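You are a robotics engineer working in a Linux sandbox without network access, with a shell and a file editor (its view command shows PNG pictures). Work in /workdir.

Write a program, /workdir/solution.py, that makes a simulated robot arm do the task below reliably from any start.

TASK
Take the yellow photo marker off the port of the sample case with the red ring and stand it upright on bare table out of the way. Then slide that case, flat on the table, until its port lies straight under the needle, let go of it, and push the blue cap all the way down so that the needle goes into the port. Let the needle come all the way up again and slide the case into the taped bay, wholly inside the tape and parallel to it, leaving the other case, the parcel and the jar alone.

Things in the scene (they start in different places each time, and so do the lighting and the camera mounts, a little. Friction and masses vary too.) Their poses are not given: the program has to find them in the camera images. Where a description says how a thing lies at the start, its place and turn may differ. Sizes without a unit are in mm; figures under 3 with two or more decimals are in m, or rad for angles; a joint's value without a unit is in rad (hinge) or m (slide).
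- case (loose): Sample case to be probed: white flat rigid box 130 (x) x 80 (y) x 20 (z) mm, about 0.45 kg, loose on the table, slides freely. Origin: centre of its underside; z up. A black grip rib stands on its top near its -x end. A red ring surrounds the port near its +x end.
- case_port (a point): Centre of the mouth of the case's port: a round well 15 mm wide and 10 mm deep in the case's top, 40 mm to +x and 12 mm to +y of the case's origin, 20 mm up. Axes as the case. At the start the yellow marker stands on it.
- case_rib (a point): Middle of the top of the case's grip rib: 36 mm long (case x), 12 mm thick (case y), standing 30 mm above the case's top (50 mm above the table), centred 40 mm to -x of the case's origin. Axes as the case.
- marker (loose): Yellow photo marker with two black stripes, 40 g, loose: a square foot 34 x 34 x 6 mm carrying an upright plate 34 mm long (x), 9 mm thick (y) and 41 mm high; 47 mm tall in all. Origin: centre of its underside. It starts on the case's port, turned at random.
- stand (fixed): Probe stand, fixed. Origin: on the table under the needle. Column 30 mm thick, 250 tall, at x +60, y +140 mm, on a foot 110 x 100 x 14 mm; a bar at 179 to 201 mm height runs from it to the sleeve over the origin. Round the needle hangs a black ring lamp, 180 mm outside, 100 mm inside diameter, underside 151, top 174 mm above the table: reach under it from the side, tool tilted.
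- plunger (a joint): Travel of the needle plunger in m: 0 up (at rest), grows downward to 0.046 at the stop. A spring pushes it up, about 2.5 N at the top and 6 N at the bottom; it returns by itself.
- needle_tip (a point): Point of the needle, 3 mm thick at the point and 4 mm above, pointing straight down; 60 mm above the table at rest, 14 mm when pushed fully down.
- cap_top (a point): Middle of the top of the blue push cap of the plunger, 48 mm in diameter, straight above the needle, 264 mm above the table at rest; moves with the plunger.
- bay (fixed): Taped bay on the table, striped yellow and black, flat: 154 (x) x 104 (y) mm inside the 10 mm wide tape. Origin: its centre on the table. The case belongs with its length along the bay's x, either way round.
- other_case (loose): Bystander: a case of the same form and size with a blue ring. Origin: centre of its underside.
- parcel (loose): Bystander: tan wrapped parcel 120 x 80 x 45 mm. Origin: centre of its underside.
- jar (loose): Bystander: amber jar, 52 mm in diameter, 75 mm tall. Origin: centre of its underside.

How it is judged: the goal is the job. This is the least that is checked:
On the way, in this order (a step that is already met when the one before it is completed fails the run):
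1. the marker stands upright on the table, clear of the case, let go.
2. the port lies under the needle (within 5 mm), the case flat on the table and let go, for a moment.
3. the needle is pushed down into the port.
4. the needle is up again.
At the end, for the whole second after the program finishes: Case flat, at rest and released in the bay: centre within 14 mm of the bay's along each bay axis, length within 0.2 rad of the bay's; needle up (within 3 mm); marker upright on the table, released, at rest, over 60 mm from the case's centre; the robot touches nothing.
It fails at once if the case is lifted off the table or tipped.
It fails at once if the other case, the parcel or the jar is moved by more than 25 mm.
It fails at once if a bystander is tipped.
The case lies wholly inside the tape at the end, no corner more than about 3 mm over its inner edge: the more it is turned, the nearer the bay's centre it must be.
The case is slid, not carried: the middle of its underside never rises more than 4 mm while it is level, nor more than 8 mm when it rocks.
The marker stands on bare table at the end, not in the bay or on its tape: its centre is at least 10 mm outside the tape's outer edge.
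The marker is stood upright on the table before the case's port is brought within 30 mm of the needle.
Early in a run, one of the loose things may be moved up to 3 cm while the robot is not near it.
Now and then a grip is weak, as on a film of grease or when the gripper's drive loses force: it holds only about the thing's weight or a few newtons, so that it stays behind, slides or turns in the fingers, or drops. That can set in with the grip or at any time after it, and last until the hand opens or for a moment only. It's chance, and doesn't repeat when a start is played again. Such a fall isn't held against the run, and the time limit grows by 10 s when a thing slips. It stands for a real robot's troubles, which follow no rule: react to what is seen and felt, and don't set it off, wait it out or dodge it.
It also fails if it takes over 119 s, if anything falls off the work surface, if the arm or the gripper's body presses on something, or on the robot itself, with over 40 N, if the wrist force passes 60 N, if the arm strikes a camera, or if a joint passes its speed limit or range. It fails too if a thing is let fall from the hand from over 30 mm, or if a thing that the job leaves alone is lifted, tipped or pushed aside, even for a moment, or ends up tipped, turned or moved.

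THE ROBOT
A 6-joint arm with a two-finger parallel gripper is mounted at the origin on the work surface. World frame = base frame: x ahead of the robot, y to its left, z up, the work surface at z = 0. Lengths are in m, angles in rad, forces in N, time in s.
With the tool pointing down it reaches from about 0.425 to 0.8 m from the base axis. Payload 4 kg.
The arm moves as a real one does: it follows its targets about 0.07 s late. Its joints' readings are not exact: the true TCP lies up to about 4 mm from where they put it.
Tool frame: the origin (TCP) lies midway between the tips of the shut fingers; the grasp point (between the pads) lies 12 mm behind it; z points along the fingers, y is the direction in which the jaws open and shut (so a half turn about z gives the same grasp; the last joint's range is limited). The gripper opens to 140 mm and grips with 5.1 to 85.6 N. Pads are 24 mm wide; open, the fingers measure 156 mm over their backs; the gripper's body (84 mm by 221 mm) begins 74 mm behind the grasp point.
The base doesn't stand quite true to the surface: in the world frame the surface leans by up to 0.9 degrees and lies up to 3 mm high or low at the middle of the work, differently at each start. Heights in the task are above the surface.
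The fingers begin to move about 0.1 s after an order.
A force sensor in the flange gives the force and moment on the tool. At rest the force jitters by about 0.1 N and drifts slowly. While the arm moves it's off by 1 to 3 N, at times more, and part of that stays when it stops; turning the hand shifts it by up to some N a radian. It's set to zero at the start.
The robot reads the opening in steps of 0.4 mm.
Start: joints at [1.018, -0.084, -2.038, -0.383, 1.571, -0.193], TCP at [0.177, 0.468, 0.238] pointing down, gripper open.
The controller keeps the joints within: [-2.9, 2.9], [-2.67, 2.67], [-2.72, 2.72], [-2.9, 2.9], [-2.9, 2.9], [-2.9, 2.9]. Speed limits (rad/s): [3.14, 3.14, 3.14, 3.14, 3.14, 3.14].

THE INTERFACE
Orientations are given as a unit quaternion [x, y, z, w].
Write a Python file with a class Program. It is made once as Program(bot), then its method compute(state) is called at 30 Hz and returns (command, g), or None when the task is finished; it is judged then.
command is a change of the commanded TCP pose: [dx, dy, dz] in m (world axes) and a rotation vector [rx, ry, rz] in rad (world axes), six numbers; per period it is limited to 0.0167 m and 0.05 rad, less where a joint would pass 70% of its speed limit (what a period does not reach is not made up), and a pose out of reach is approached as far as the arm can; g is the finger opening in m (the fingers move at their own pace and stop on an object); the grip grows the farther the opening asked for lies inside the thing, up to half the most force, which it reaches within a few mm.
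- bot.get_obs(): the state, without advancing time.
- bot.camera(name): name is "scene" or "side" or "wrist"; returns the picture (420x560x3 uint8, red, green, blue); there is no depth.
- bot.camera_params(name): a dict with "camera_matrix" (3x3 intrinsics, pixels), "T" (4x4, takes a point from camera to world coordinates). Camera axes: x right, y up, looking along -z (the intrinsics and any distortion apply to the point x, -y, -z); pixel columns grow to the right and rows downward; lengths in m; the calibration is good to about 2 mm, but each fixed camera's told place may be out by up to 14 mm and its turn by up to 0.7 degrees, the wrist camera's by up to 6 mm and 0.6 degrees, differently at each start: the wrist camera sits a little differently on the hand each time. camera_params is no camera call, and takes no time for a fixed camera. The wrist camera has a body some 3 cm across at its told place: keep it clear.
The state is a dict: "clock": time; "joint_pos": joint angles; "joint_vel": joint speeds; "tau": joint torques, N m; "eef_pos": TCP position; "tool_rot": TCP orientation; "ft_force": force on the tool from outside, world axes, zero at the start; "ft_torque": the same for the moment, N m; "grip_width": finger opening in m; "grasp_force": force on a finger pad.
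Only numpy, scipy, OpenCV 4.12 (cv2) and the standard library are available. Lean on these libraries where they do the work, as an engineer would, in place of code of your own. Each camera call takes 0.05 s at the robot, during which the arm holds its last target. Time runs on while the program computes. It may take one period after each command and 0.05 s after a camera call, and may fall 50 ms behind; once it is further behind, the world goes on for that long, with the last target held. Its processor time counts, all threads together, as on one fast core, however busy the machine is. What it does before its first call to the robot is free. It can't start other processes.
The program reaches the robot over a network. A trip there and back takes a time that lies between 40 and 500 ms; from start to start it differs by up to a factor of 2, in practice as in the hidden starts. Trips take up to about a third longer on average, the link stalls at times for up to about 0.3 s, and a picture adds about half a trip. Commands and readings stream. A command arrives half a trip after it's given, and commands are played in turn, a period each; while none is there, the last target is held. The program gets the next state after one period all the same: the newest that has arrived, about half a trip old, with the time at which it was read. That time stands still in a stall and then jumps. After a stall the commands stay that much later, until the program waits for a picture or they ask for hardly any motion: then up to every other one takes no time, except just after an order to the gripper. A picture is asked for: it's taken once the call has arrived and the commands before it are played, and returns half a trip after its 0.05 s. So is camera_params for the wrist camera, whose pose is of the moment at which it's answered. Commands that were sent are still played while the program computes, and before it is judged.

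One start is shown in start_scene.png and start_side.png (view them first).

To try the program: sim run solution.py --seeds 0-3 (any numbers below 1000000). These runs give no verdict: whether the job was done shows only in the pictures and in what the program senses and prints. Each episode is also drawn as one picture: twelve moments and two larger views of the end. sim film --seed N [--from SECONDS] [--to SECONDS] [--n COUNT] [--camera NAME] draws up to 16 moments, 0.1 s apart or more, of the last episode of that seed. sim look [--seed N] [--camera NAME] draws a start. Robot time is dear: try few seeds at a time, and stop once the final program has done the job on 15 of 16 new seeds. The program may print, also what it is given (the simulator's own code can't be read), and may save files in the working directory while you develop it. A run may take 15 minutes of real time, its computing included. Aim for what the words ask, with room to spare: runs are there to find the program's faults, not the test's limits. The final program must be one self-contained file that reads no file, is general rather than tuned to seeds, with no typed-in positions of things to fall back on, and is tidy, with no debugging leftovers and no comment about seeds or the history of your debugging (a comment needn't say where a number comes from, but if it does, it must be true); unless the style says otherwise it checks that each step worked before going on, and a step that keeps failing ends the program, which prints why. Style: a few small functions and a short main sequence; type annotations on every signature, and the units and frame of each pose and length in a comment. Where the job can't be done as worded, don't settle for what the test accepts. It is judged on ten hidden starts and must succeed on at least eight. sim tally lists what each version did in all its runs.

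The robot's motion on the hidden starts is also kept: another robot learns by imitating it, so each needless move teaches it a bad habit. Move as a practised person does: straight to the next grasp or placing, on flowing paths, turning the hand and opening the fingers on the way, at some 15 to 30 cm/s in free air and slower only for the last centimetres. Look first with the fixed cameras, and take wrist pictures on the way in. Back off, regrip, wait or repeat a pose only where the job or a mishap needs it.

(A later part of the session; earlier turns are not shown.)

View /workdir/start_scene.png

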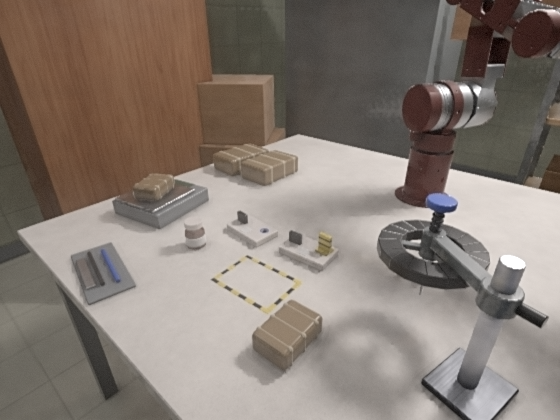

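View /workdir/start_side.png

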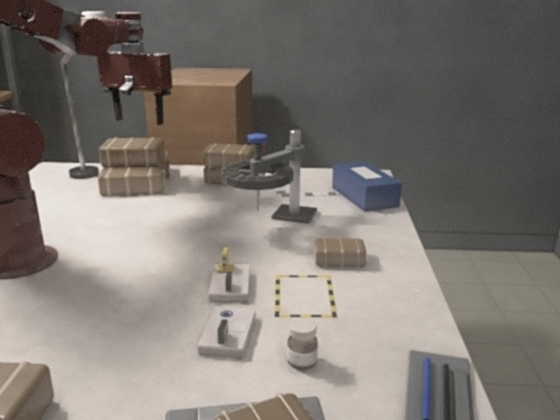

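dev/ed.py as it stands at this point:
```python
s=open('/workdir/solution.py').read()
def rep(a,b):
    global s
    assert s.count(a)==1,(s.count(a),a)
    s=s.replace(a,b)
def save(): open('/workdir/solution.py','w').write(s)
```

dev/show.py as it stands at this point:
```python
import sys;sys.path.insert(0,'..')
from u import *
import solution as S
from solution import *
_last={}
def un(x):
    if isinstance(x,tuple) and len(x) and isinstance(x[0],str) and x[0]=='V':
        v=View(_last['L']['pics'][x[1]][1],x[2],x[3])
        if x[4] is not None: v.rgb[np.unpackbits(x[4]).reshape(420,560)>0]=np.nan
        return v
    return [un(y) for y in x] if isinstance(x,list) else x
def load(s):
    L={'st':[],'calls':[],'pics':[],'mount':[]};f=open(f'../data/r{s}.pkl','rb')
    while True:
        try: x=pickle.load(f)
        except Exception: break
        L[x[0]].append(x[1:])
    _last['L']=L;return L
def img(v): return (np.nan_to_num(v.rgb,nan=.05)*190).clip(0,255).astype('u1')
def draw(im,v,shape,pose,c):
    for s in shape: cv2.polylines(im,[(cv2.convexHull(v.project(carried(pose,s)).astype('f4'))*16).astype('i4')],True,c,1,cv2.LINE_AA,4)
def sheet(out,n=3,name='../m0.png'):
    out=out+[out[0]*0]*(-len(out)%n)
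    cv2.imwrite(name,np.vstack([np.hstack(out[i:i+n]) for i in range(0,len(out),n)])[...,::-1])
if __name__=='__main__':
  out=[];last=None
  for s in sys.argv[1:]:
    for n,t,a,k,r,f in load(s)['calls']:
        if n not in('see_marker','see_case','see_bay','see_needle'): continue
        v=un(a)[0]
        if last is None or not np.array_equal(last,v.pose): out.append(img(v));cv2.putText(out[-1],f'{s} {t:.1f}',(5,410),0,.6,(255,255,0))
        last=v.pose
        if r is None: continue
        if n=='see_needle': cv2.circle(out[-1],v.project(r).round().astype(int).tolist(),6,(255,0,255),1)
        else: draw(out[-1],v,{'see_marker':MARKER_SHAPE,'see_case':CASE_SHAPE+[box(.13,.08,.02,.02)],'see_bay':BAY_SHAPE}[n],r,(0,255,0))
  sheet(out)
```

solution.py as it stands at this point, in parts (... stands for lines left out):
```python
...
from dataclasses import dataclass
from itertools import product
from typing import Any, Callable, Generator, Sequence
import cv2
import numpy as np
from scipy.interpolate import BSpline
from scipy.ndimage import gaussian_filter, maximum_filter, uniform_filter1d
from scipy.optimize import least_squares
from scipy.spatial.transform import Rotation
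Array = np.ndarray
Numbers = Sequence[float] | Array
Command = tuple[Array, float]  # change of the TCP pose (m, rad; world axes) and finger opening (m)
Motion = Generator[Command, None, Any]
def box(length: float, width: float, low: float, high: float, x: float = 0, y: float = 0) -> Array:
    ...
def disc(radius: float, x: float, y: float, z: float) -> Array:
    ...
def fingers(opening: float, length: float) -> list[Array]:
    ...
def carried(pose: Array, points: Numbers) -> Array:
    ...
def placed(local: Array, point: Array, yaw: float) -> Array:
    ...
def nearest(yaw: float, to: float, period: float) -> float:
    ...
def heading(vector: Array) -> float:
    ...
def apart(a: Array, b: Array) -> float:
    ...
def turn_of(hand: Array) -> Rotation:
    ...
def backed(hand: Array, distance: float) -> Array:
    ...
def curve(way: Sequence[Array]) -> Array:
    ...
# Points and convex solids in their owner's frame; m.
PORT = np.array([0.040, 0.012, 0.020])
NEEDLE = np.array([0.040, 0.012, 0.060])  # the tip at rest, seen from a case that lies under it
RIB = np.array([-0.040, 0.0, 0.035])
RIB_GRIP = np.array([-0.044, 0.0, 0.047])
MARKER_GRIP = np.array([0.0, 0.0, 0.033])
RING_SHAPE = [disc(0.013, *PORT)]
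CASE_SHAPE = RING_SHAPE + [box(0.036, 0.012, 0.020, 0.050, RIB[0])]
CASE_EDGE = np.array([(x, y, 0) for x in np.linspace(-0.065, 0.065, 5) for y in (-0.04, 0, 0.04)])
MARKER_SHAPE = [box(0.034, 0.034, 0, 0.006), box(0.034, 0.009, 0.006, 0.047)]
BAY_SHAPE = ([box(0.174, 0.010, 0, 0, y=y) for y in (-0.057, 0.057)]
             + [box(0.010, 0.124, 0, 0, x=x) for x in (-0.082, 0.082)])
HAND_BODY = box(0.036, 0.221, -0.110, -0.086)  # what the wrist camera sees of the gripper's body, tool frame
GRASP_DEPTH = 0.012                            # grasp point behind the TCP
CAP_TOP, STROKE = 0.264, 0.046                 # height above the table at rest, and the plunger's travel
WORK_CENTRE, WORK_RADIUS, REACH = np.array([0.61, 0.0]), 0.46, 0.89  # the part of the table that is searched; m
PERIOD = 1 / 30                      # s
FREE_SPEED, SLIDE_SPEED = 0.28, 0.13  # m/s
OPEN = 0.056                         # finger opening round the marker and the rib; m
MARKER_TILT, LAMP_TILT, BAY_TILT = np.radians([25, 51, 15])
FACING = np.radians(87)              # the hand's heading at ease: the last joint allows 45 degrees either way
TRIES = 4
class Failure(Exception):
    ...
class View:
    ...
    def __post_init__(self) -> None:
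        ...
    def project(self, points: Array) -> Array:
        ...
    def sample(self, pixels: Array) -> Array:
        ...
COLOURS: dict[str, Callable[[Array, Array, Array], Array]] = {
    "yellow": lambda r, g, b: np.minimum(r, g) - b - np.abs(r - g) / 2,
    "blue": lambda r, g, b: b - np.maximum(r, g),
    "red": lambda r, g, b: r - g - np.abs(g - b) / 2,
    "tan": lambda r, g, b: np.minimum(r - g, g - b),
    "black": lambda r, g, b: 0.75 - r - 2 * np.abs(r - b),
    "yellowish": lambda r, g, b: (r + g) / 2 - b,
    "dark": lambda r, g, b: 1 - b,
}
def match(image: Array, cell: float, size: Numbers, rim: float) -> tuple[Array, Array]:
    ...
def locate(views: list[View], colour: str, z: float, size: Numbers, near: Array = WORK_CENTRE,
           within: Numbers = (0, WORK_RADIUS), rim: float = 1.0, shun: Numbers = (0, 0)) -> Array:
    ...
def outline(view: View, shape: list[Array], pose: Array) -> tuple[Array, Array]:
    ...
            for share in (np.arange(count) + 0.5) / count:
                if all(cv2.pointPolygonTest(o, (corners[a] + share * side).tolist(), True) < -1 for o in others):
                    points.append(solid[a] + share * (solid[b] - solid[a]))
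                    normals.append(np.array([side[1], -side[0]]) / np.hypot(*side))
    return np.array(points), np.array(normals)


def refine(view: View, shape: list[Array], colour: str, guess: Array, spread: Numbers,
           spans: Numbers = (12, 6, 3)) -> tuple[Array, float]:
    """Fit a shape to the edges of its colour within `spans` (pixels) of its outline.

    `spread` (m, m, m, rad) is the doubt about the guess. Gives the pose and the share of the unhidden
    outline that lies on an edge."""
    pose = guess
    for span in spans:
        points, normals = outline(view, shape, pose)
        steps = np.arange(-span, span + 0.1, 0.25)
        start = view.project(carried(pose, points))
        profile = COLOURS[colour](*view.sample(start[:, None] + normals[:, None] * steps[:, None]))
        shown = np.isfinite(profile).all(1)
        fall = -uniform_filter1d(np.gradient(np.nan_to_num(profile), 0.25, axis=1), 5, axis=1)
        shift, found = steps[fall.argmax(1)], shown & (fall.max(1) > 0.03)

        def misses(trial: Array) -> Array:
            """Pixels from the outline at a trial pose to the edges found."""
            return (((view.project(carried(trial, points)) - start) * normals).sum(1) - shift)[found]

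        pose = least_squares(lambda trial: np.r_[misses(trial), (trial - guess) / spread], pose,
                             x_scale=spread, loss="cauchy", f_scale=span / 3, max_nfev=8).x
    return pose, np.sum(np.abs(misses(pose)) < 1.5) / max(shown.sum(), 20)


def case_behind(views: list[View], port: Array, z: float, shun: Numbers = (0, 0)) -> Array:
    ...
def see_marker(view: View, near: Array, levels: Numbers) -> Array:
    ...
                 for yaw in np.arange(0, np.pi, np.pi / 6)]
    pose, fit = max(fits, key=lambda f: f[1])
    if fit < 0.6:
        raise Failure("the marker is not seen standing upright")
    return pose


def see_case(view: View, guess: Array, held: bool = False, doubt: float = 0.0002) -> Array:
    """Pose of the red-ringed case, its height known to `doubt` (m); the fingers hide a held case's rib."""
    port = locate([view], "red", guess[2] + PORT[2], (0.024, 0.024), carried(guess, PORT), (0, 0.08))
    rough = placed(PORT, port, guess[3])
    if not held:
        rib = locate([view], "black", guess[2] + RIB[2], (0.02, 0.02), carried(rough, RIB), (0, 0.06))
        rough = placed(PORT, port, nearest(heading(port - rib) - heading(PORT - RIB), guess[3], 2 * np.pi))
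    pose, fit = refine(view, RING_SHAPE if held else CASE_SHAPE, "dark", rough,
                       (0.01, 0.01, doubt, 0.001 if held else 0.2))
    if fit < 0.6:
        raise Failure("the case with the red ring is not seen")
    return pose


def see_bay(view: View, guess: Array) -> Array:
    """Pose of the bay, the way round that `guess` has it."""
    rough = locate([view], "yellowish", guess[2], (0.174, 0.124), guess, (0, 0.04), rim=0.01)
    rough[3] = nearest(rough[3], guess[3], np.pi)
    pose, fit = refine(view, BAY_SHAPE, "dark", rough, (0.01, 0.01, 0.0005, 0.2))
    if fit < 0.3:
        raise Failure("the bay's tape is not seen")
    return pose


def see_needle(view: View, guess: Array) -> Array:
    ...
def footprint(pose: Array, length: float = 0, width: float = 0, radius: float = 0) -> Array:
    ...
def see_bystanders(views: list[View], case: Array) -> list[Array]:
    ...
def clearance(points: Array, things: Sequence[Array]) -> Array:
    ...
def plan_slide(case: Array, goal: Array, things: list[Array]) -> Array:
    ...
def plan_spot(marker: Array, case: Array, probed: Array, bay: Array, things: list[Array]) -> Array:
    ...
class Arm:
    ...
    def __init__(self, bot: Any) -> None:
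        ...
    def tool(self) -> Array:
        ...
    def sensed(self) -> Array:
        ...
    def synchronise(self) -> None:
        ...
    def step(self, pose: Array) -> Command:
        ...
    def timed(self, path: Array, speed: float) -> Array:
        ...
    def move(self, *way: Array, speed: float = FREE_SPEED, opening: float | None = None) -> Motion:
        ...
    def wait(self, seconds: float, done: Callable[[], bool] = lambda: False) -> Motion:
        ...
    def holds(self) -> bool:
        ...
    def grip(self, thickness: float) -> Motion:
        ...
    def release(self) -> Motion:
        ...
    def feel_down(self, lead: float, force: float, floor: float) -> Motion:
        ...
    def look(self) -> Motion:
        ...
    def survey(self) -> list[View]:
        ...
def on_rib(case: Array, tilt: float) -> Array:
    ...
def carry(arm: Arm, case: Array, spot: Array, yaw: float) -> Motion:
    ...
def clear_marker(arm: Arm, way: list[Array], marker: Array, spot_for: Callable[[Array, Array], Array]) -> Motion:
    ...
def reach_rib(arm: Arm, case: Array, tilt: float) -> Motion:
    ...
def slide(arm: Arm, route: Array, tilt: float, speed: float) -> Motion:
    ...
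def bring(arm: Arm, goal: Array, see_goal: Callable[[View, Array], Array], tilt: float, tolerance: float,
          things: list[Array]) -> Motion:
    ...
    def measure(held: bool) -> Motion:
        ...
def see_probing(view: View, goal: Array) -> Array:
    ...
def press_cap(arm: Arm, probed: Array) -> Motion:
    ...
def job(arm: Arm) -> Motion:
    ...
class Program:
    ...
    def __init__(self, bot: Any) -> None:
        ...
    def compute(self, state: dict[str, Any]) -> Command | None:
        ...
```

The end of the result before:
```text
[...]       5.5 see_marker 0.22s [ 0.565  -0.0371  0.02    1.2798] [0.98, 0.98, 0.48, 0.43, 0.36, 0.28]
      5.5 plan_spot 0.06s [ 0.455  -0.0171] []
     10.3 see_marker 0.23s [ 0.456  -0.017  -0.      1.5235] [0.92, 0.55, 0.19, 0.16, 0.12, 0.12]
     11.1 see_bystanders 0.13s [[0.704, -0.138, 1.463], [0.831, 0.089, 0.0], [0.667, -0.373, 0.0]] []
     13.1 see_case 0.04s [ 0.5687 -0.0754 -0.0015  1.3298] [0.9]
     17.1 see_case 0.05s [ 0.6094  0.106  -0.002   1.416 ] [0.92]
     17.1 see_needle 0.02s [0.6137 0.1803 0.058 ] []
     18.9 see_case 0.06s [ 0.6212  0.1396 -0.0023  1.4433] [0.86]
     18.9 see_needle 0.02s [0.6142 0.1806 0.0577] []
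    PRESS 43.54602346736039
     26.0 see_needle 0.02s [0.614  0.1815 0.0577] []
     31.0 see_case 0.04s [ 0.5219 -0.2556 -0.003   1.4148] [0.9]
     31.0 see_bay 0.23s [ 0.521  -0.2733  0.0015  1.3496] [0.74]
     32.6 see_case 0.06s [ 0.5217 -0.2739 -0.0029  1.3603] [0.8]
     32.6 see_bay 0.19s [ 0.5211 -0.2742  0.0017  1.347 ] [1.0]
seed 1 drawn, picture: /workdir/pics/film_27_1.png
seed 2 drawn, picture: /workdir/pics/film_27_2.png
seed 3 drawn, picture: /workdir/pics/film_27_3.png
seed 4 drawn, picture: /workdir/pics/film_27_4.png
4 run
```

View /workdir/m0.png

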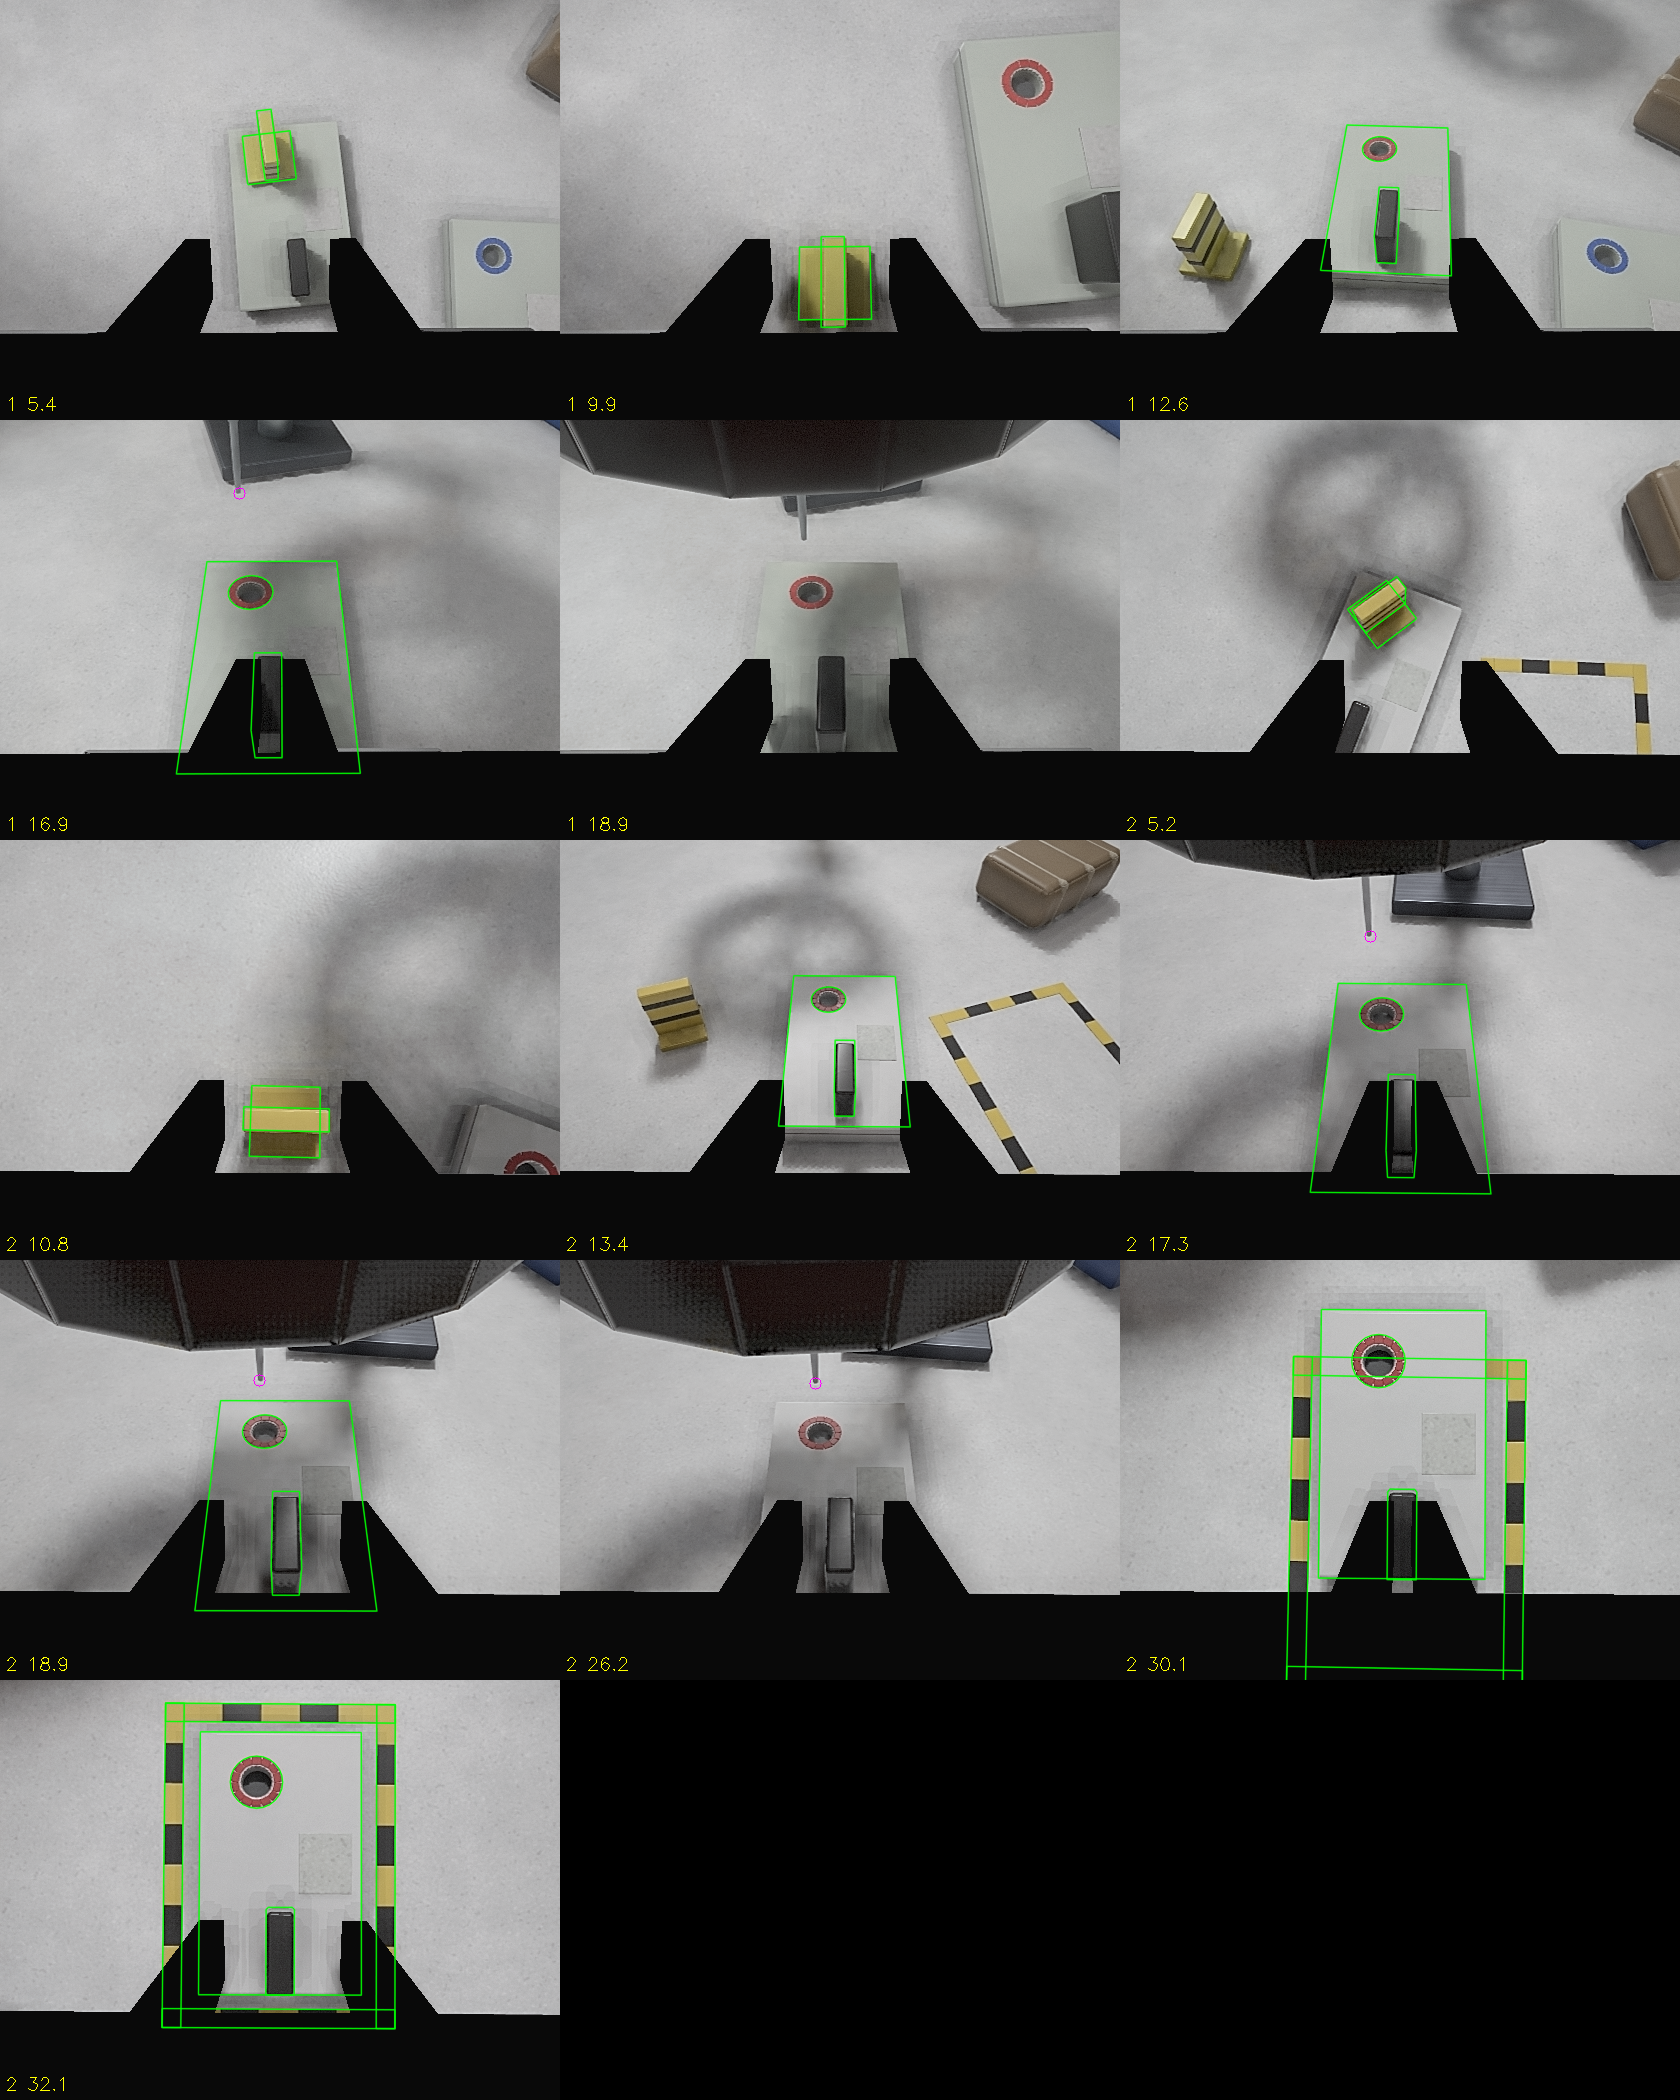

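```bash
cd /workdir/dev; cat > t3.py <<'E'
from show import *
def z(v,shape,poses,c,k=4,h=(55,115)):
    c=c.astype(int);h=np.array(h)
    im=cv2.resize(cv2.getRectSubPix(img(v),(2*h[0]+1,2*h[1]+1),c.tolist()),None,fx=k,fy=k,interpolation=cv2.INTER_CUBIC)
    for p,col in zip(poses,[(0,255,0),(255,0,0)]):
      for s in shape: cv2.polylines(im,[(((cv2.convexHull(v.project(carried(p,s)).astype('f4'))-c+h+.5)*k-.5)*16).astype('i4')],True,col,1,cv2.LINE_AA,4)
    return im
_r=S.refine;got=[]
def rr(*a,**k):
    r=_r(*a,**k);got.append((a[3],r));return r
S.refine=rr
if __name__=='__main__':
  out=[]
  for s in sys.argv[1:]:
    for n,t,a,k,r,f in load(s)['calls']:
        if n!='see_case' or (len(a)>2 and a[2]): continue
        a=un(a)
        try: see_case(*a,**k)
        except Failure as e: print(e)
        g,(p,q)=got[-1];print(s,t,p,q)
        out.append(z(a[0],CASE_SHAPE,[p,g],a[0].project(p[:3]+(0,0,.025))+(0,20)))
  sheet(out,4)
E
python3 t3.py 1 3
cat > t4.py <<'E'
from show import *
for s in (0,1,2,3,4):
    L=load(s);st=L['pics'][0][2];o=[]
    d=pickle.load(open(f'../data/s{s:03d}.pkl','rb'));st=d['st'];H=np.eye(4);H[:3,:3]=R.from_quat(st['tool_rot']).as_matrix();H[:3,3]=st['eef_pos']
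    M=np.linalg.inv(H)@d['wrist'][1]['T'];K=d['wrist'][1]['camera_matrix']
    for n,im,st,_ in L['pics']:
        if n!='wrist' or st['grasp_force']>0: continue
        w=min((.14,.056,.04),key=lambda w:abs(w-st['grip_width']))
        p,q=refine(View(im,K,M),fingers(w,.04),'dark',np.zeros(4),(.004,.004,.004,.01),(20,10,5,3,3))
        print(s,w,round(st['grip_width'],4),(p*1e3).round(1),round(q,2))
E
python3 t4.py
```

View /workdir/m0.png

```text
1 12.625 [ 0.532  -0.0577 -0.003   1.6131] 0.8135593220338984
the case with the red ring is not seen
1 18.875 [ 0.5585  0.2042 -0.003   1.6471] 0.5303030303030303
3 13.6833 [ 0.5371 -0.1057 -0.0086  1.2345] 0.9166666666666666
3 20.0417 [ 0.564   0.1852 -0.0072  1.5323] 0.8769230769230769
3 34.9083 [ 0.5175 -0.2828 -0.0119  1.5678] 0.6222222222222222
3 36.1417 [ 0.5154 -0.2826 -0.0149  1.5111] 0.6111111111111112
the case with the red ring is not seen
3 39.4333 [ 0.5167 -0.2778 -0.0147  1.57  ] 0.5591397849462365
0 0.14 0.1405 [-3.1  1.3 -2.9 -8.2] 0.81
0 0.056 0.0558 [ -3.3   1.5  -2.9 -10.7] 0.68
0 0.056 0.0558 [-4.9  1.6  2.  -8.1] 0.73
0 0.056 0.0558 [ -3.9   0.4   4.4 -71.6] 0.6
0 0.056 0.0558 [ -4.7   1.5   2.7 -15.3] 0.72
0 0.056 0.0558 [ -3.    0.9  -7.8 -50.3] 0.66
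0 0.056 0.0558 [-3.3  1.7 -3.1 -2.9] 0.73
0 0.056 0.0558 [ -4.5   1.5   1.1 -10. ] 0.64
1 0.14 0.1405 [-2.2 -4.2 -2.6 -6. ] 0.77
1 0.056 0.0558 [-2.1 -4.  -7.  -5. ] 0.51
1 0.056 0.0558 [-3.3 -4.1 -5.4 -7.4] 0.53
1 0.056 0.0558 [-2.1 -4.1 -7.1 -6.8] 0.57
1 0.056 0.0558 [-2.3 -4.  -6.9 -6.4] 0.48
2 0.14 0.1405 [-4.1  1.1 -0.3  4.9] 0.75
2 0.056 0.0558 [-4.4  1.   0.4  5.7] 0.69
2 0.056 0.0558 [-4.6  1.   1.2  6.8] 0.72
2 0.056 0.0558 [-4.4  1.  -0.   5. ] 0.7
2 0.056 0.0558 [-5.2  1.   2.9  5.6] 0.63
2 0.04 0.0401 [-3.6  0.8 -7.9  2.1] 0.52
2 0.056 0.0558 [-5.7  1.   3.8  5.9] 0.64
3 0.14 0.1405 [ 0.4 -0.1 -4.  -3.2] 0.76
3 0.056 0.0558 [ 0.3  0.  -6.6 -6.4] 0.72
3 0.056 0.0558 [-1.2  0.6 -2.6 24.2] 0.63
3 0.056 0.0558 [ 0.3  0.  -6.6 -5.3] 0.71
3 0.056 0.0558 [-0.9  0.6 -2.9 24.7] 0.66
3 0.04 0.0401 [ 0.4  0.  -6.9 -7.4] 0.74
3 0.056 0.0558 [-0.9  0.5 -3.1 22.7] 0.59
3 0.056 0.0558 [ 0.3 -0.1 -6.6 -7.5] 0.66
3 0.056 0.0558 [-0.7  0.2 -4.7  1.9] 0.55
4 0.14 0.1405 [ 1.4 -0.1  3.2 -7. ] 0.76
4 0.056 0.0558 [ 1.1 -0.1  6.5 -4.7] 0.61
4 0.056 0.0558 [  0.3  -1.2   1.2 -59.9] 0.52
4 0.056 0.0558 [ 1.  -0.   4.6 -6.8] 0.66
4 0.056 0.0558 [  0.9  -0.8  -2.3 -48.5] 0.41
4 0.04 0.0401 [ 1.9  0.4 -3.7  6.4] 0.43
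4 0.056 0.0558 [ 1.1  0.9 -3.5 26.7] 0.34
```

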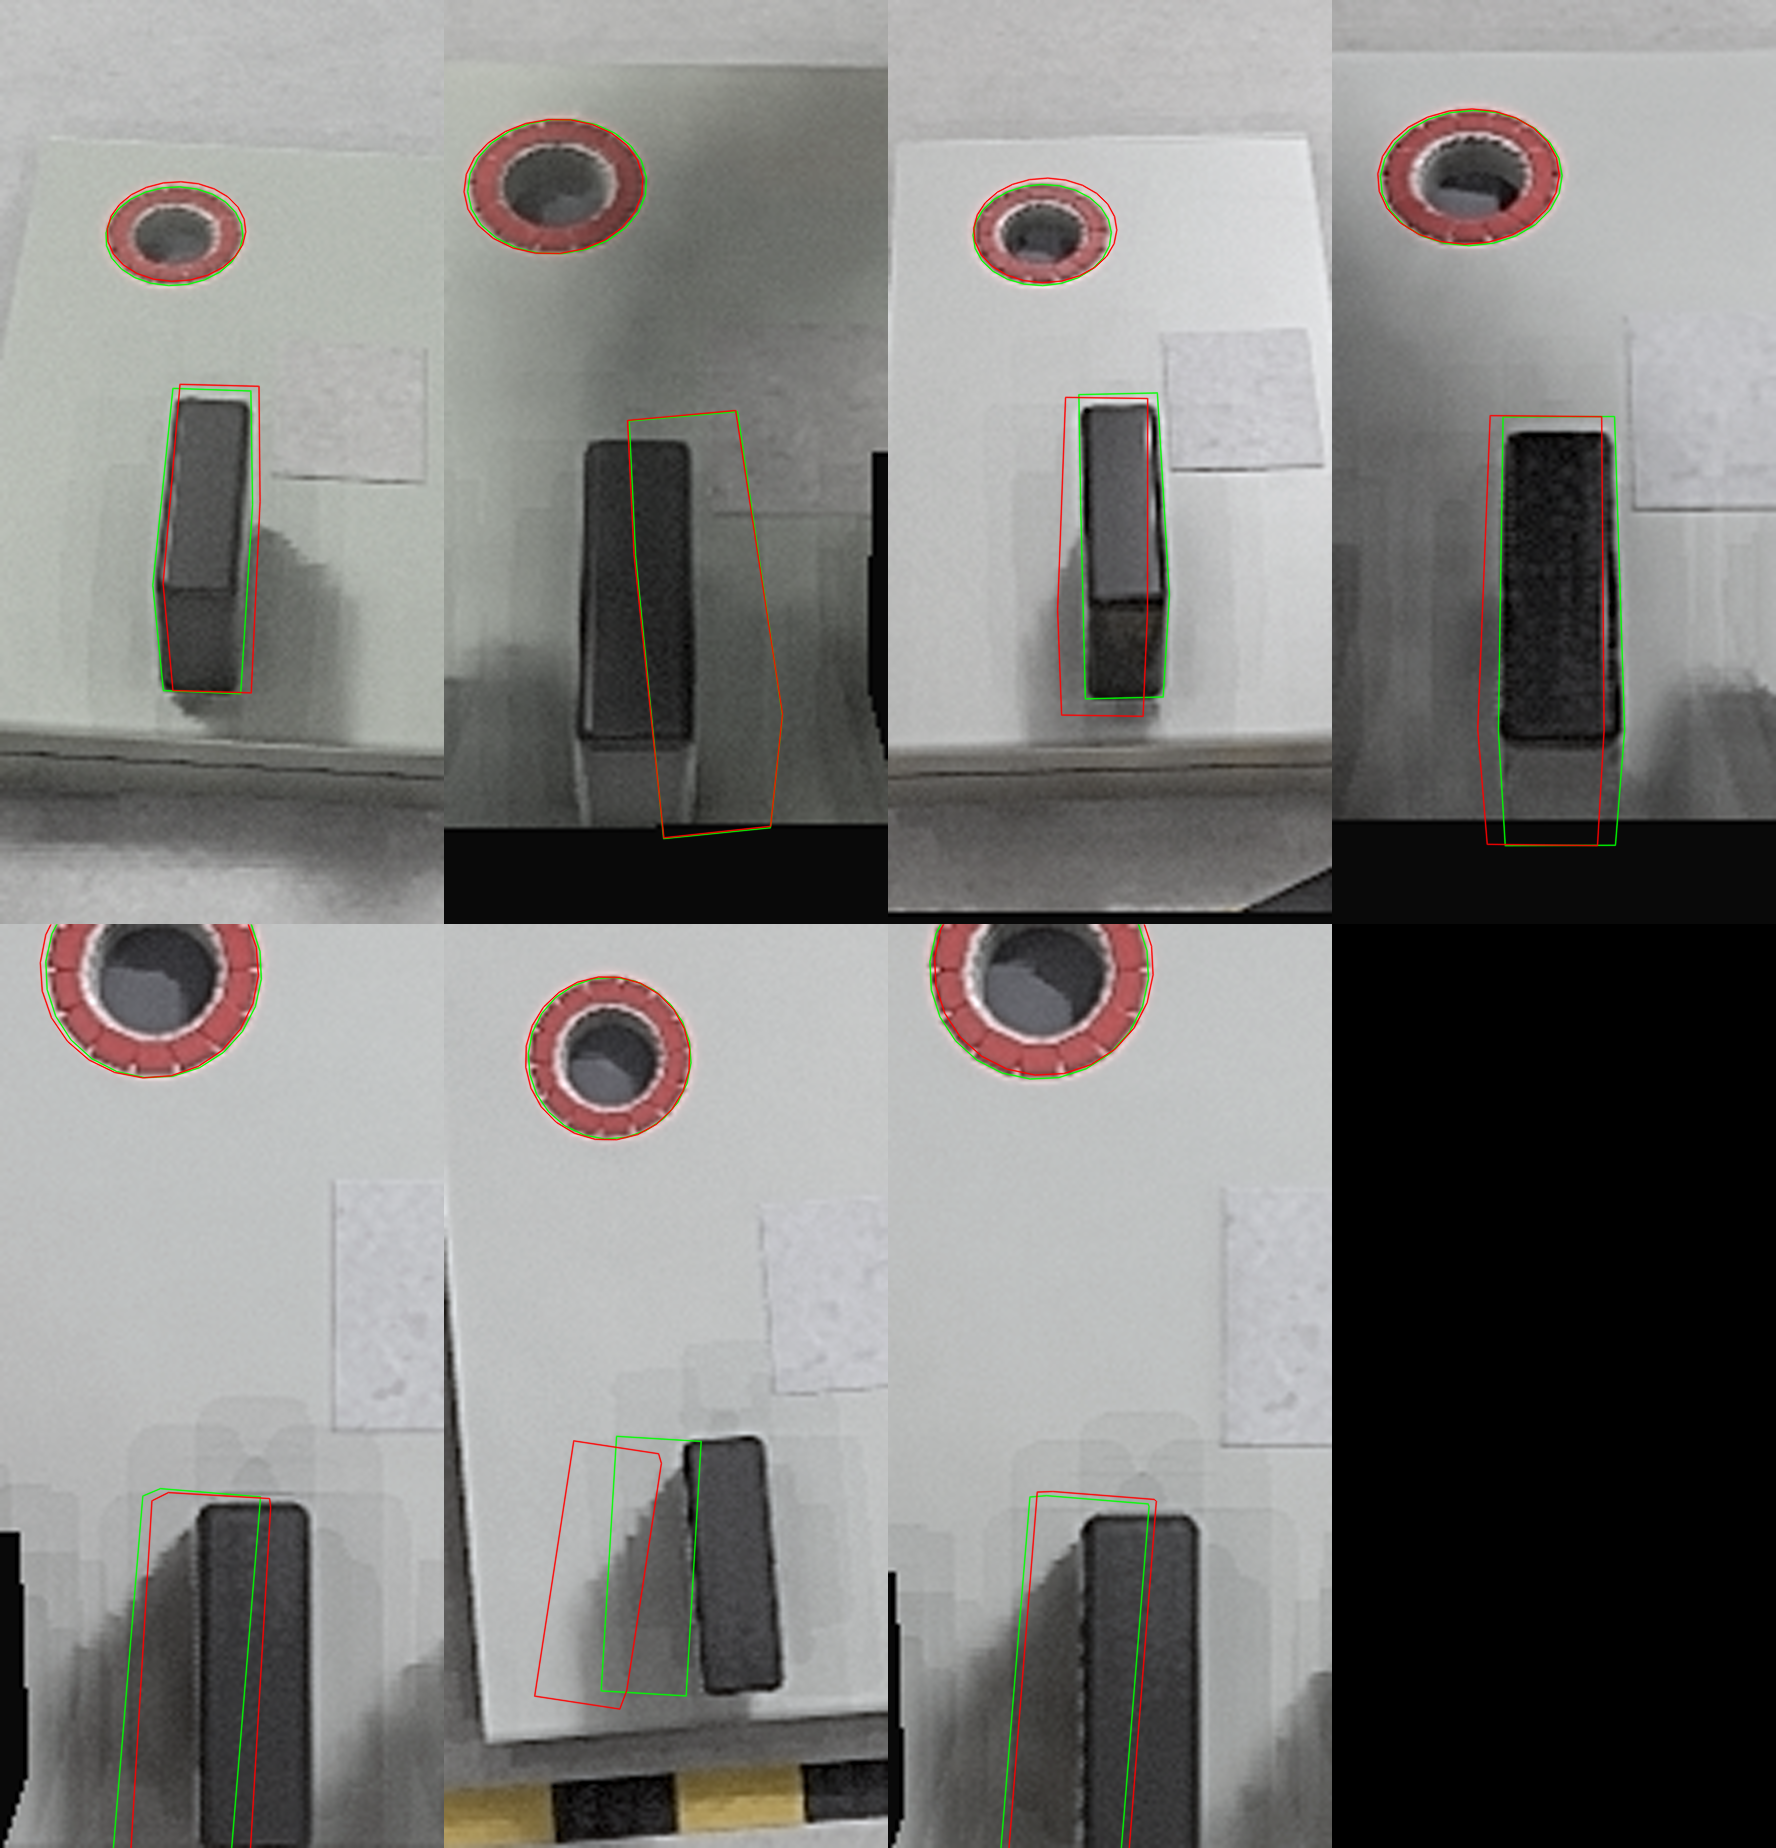

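```bash
cd /workdir/dev; python3 - <<'E'
from ed import *
import ed
a=ed.s.index('def see_case');b=ed.s.index('def see_bay')
ed.s=ed.s[:a]+'''def see_case(view: View, guess: Array, held: bool = False, doubt: float = 0.0002) -> Array:
    """Pose of the red-ringed case, its height known to `doubt` (m); the fingers hide a held case's rib."""
    port = locate([view], "red", guess[2] + PORT[2], (0.024, 0.024), carried(guess, PORT), (0, 0.08))
    pose, fit = refine(view, RING_SHAPE, "dark", placed(PORT, port, guess[3]), (0.01, 0.01, 0.0002, 0.001), (8, 4, 3))
    if not held:
        turns = [placed(PORT, carried(pose, PORT), guess[3] + turn) for turn in np.arange(-0.7, 0.7, 0.02)]
        pose = max(turns, key=lambda trial: contrast(view, RIB_SHAPE, "dark", trial))
        pose, fit = refine(view, RING_SHAPE + RIB_SHAPE, "dark", pose, (0.01, 0.01, doubt, 0.2), (8, 4, 3))
    if fit < 0.6:
        raise Failure("the case with the red ring is not seen")
    return pose


'''+ed.s[b:]
rep('''def refine(view''','''def contrast(view: View, shape: list[Array], colour: str, pose: Array) -> float:
    """How much more of its colour there is just inside a shape's outline than just outside, edge by edge."""
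    points, normals = outline(view, shape, pose)
    pixels = view.project(carried(pose, points))[:, None] + normals[:, None] * [[-3], [3]]
    inside, outside = COLOURS[colour](*view.sample(pixels)).T
    return float(np.nansum((inside - outside).clip(-0.2, 0.2)))


def refine(view''')
rep('CASE_SHAPE = RING_SHAPE + [box(0.036, 0.012, 0.020, 0.050, RIB[0])]','RIB_SHAPE = [np.r_[box(0.036, 0.012, 0.020, 0.048, RIB[0]), box(0.032, 0.008, 0.050, 0.050, RIB[0])]]  # bevelled')
save()
E
sed -i 's/^from solution import \*/from solution import *\nCASE_SHAPE=RING_SHAPE+RIB_SHAPE/' show.py; time python3 t3.py 0 1 2 3 4
```

View /workdir/m0.png

```text
0 14.3833 [ 0.5313 -0.057   0.0005  1.5894] 0.9661016949152542
0 18.2167 [0.596  0.0937 0.0014 1.4457] 1.0
0 19.7833 [0.6149 0.137  0.0016 1.4282] 0.8484848484848485
0 21.4333 [0.6144 0.1374 0.0015 1.4278] 1.0
0 22.7833 [0.6152 0.1353 0.0012 1.429 ] 0.8787878787878788
0 34.9833 [ 0.6553 -0.1101 -0.0024  1.2688] 0.875
0 36.425 [ 0.6868 -0.1172 -0.0026  1.2555] 0.8333333333333334
1 12.625 [ 0.5319 -0.0575 -0.0031  1.6129] 0.8813559322033898
1 18.875 [ 0.5551  0.203  -0.003   1.5628] 0.9375
2 13.4417 [ 0.5581 -0.0318 -0.0026  1.1564] 0.9482758620689655
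2 18.8917 [ 0.5981  0.1678 -0.0017  1.4991] 0.8412698412698413
2 32.1417 [ 0.688  -0.1127 -0.0108  1.4899] 0.7931034482758621
3 13.6833 [ 0.5371 -0.1059 -0.0084  1.2355] 1.0
3 20.0417 [ 0.564   0.1851 -0.0072  1.5324] 1.0
3 34.9083 [ 0.5207 -0.2804 -0.016   1.6573] 0.7888888888888889
3 36.1417 [ 0.5212 -0.2823 -0.0105  1.6534] 1.0
3 39.4333 [ 0.5203 -0.2783 -0.0099  1.6485] 0.8709677419354839
4 13.125 [ 0.5688 -0.0753 -0.0014  1.3288] 0.9655172413793104
4 18.9167 [ 0.6212  0.1396 -0.0023  1.4433] 0.9655172413793104
4 32.6417 [ 0.5217 -0.2738 -0.003   1.3601] 0.8

real	0m4.654s
user	0m4.901s
sys	0m0.580s
```

```text
read_image /workdir/m0.png failed: ret.returncode=1, ret.stderr=b'convert: the picture is 1776x4620 pixels; each side may be at most 4096\n'
```

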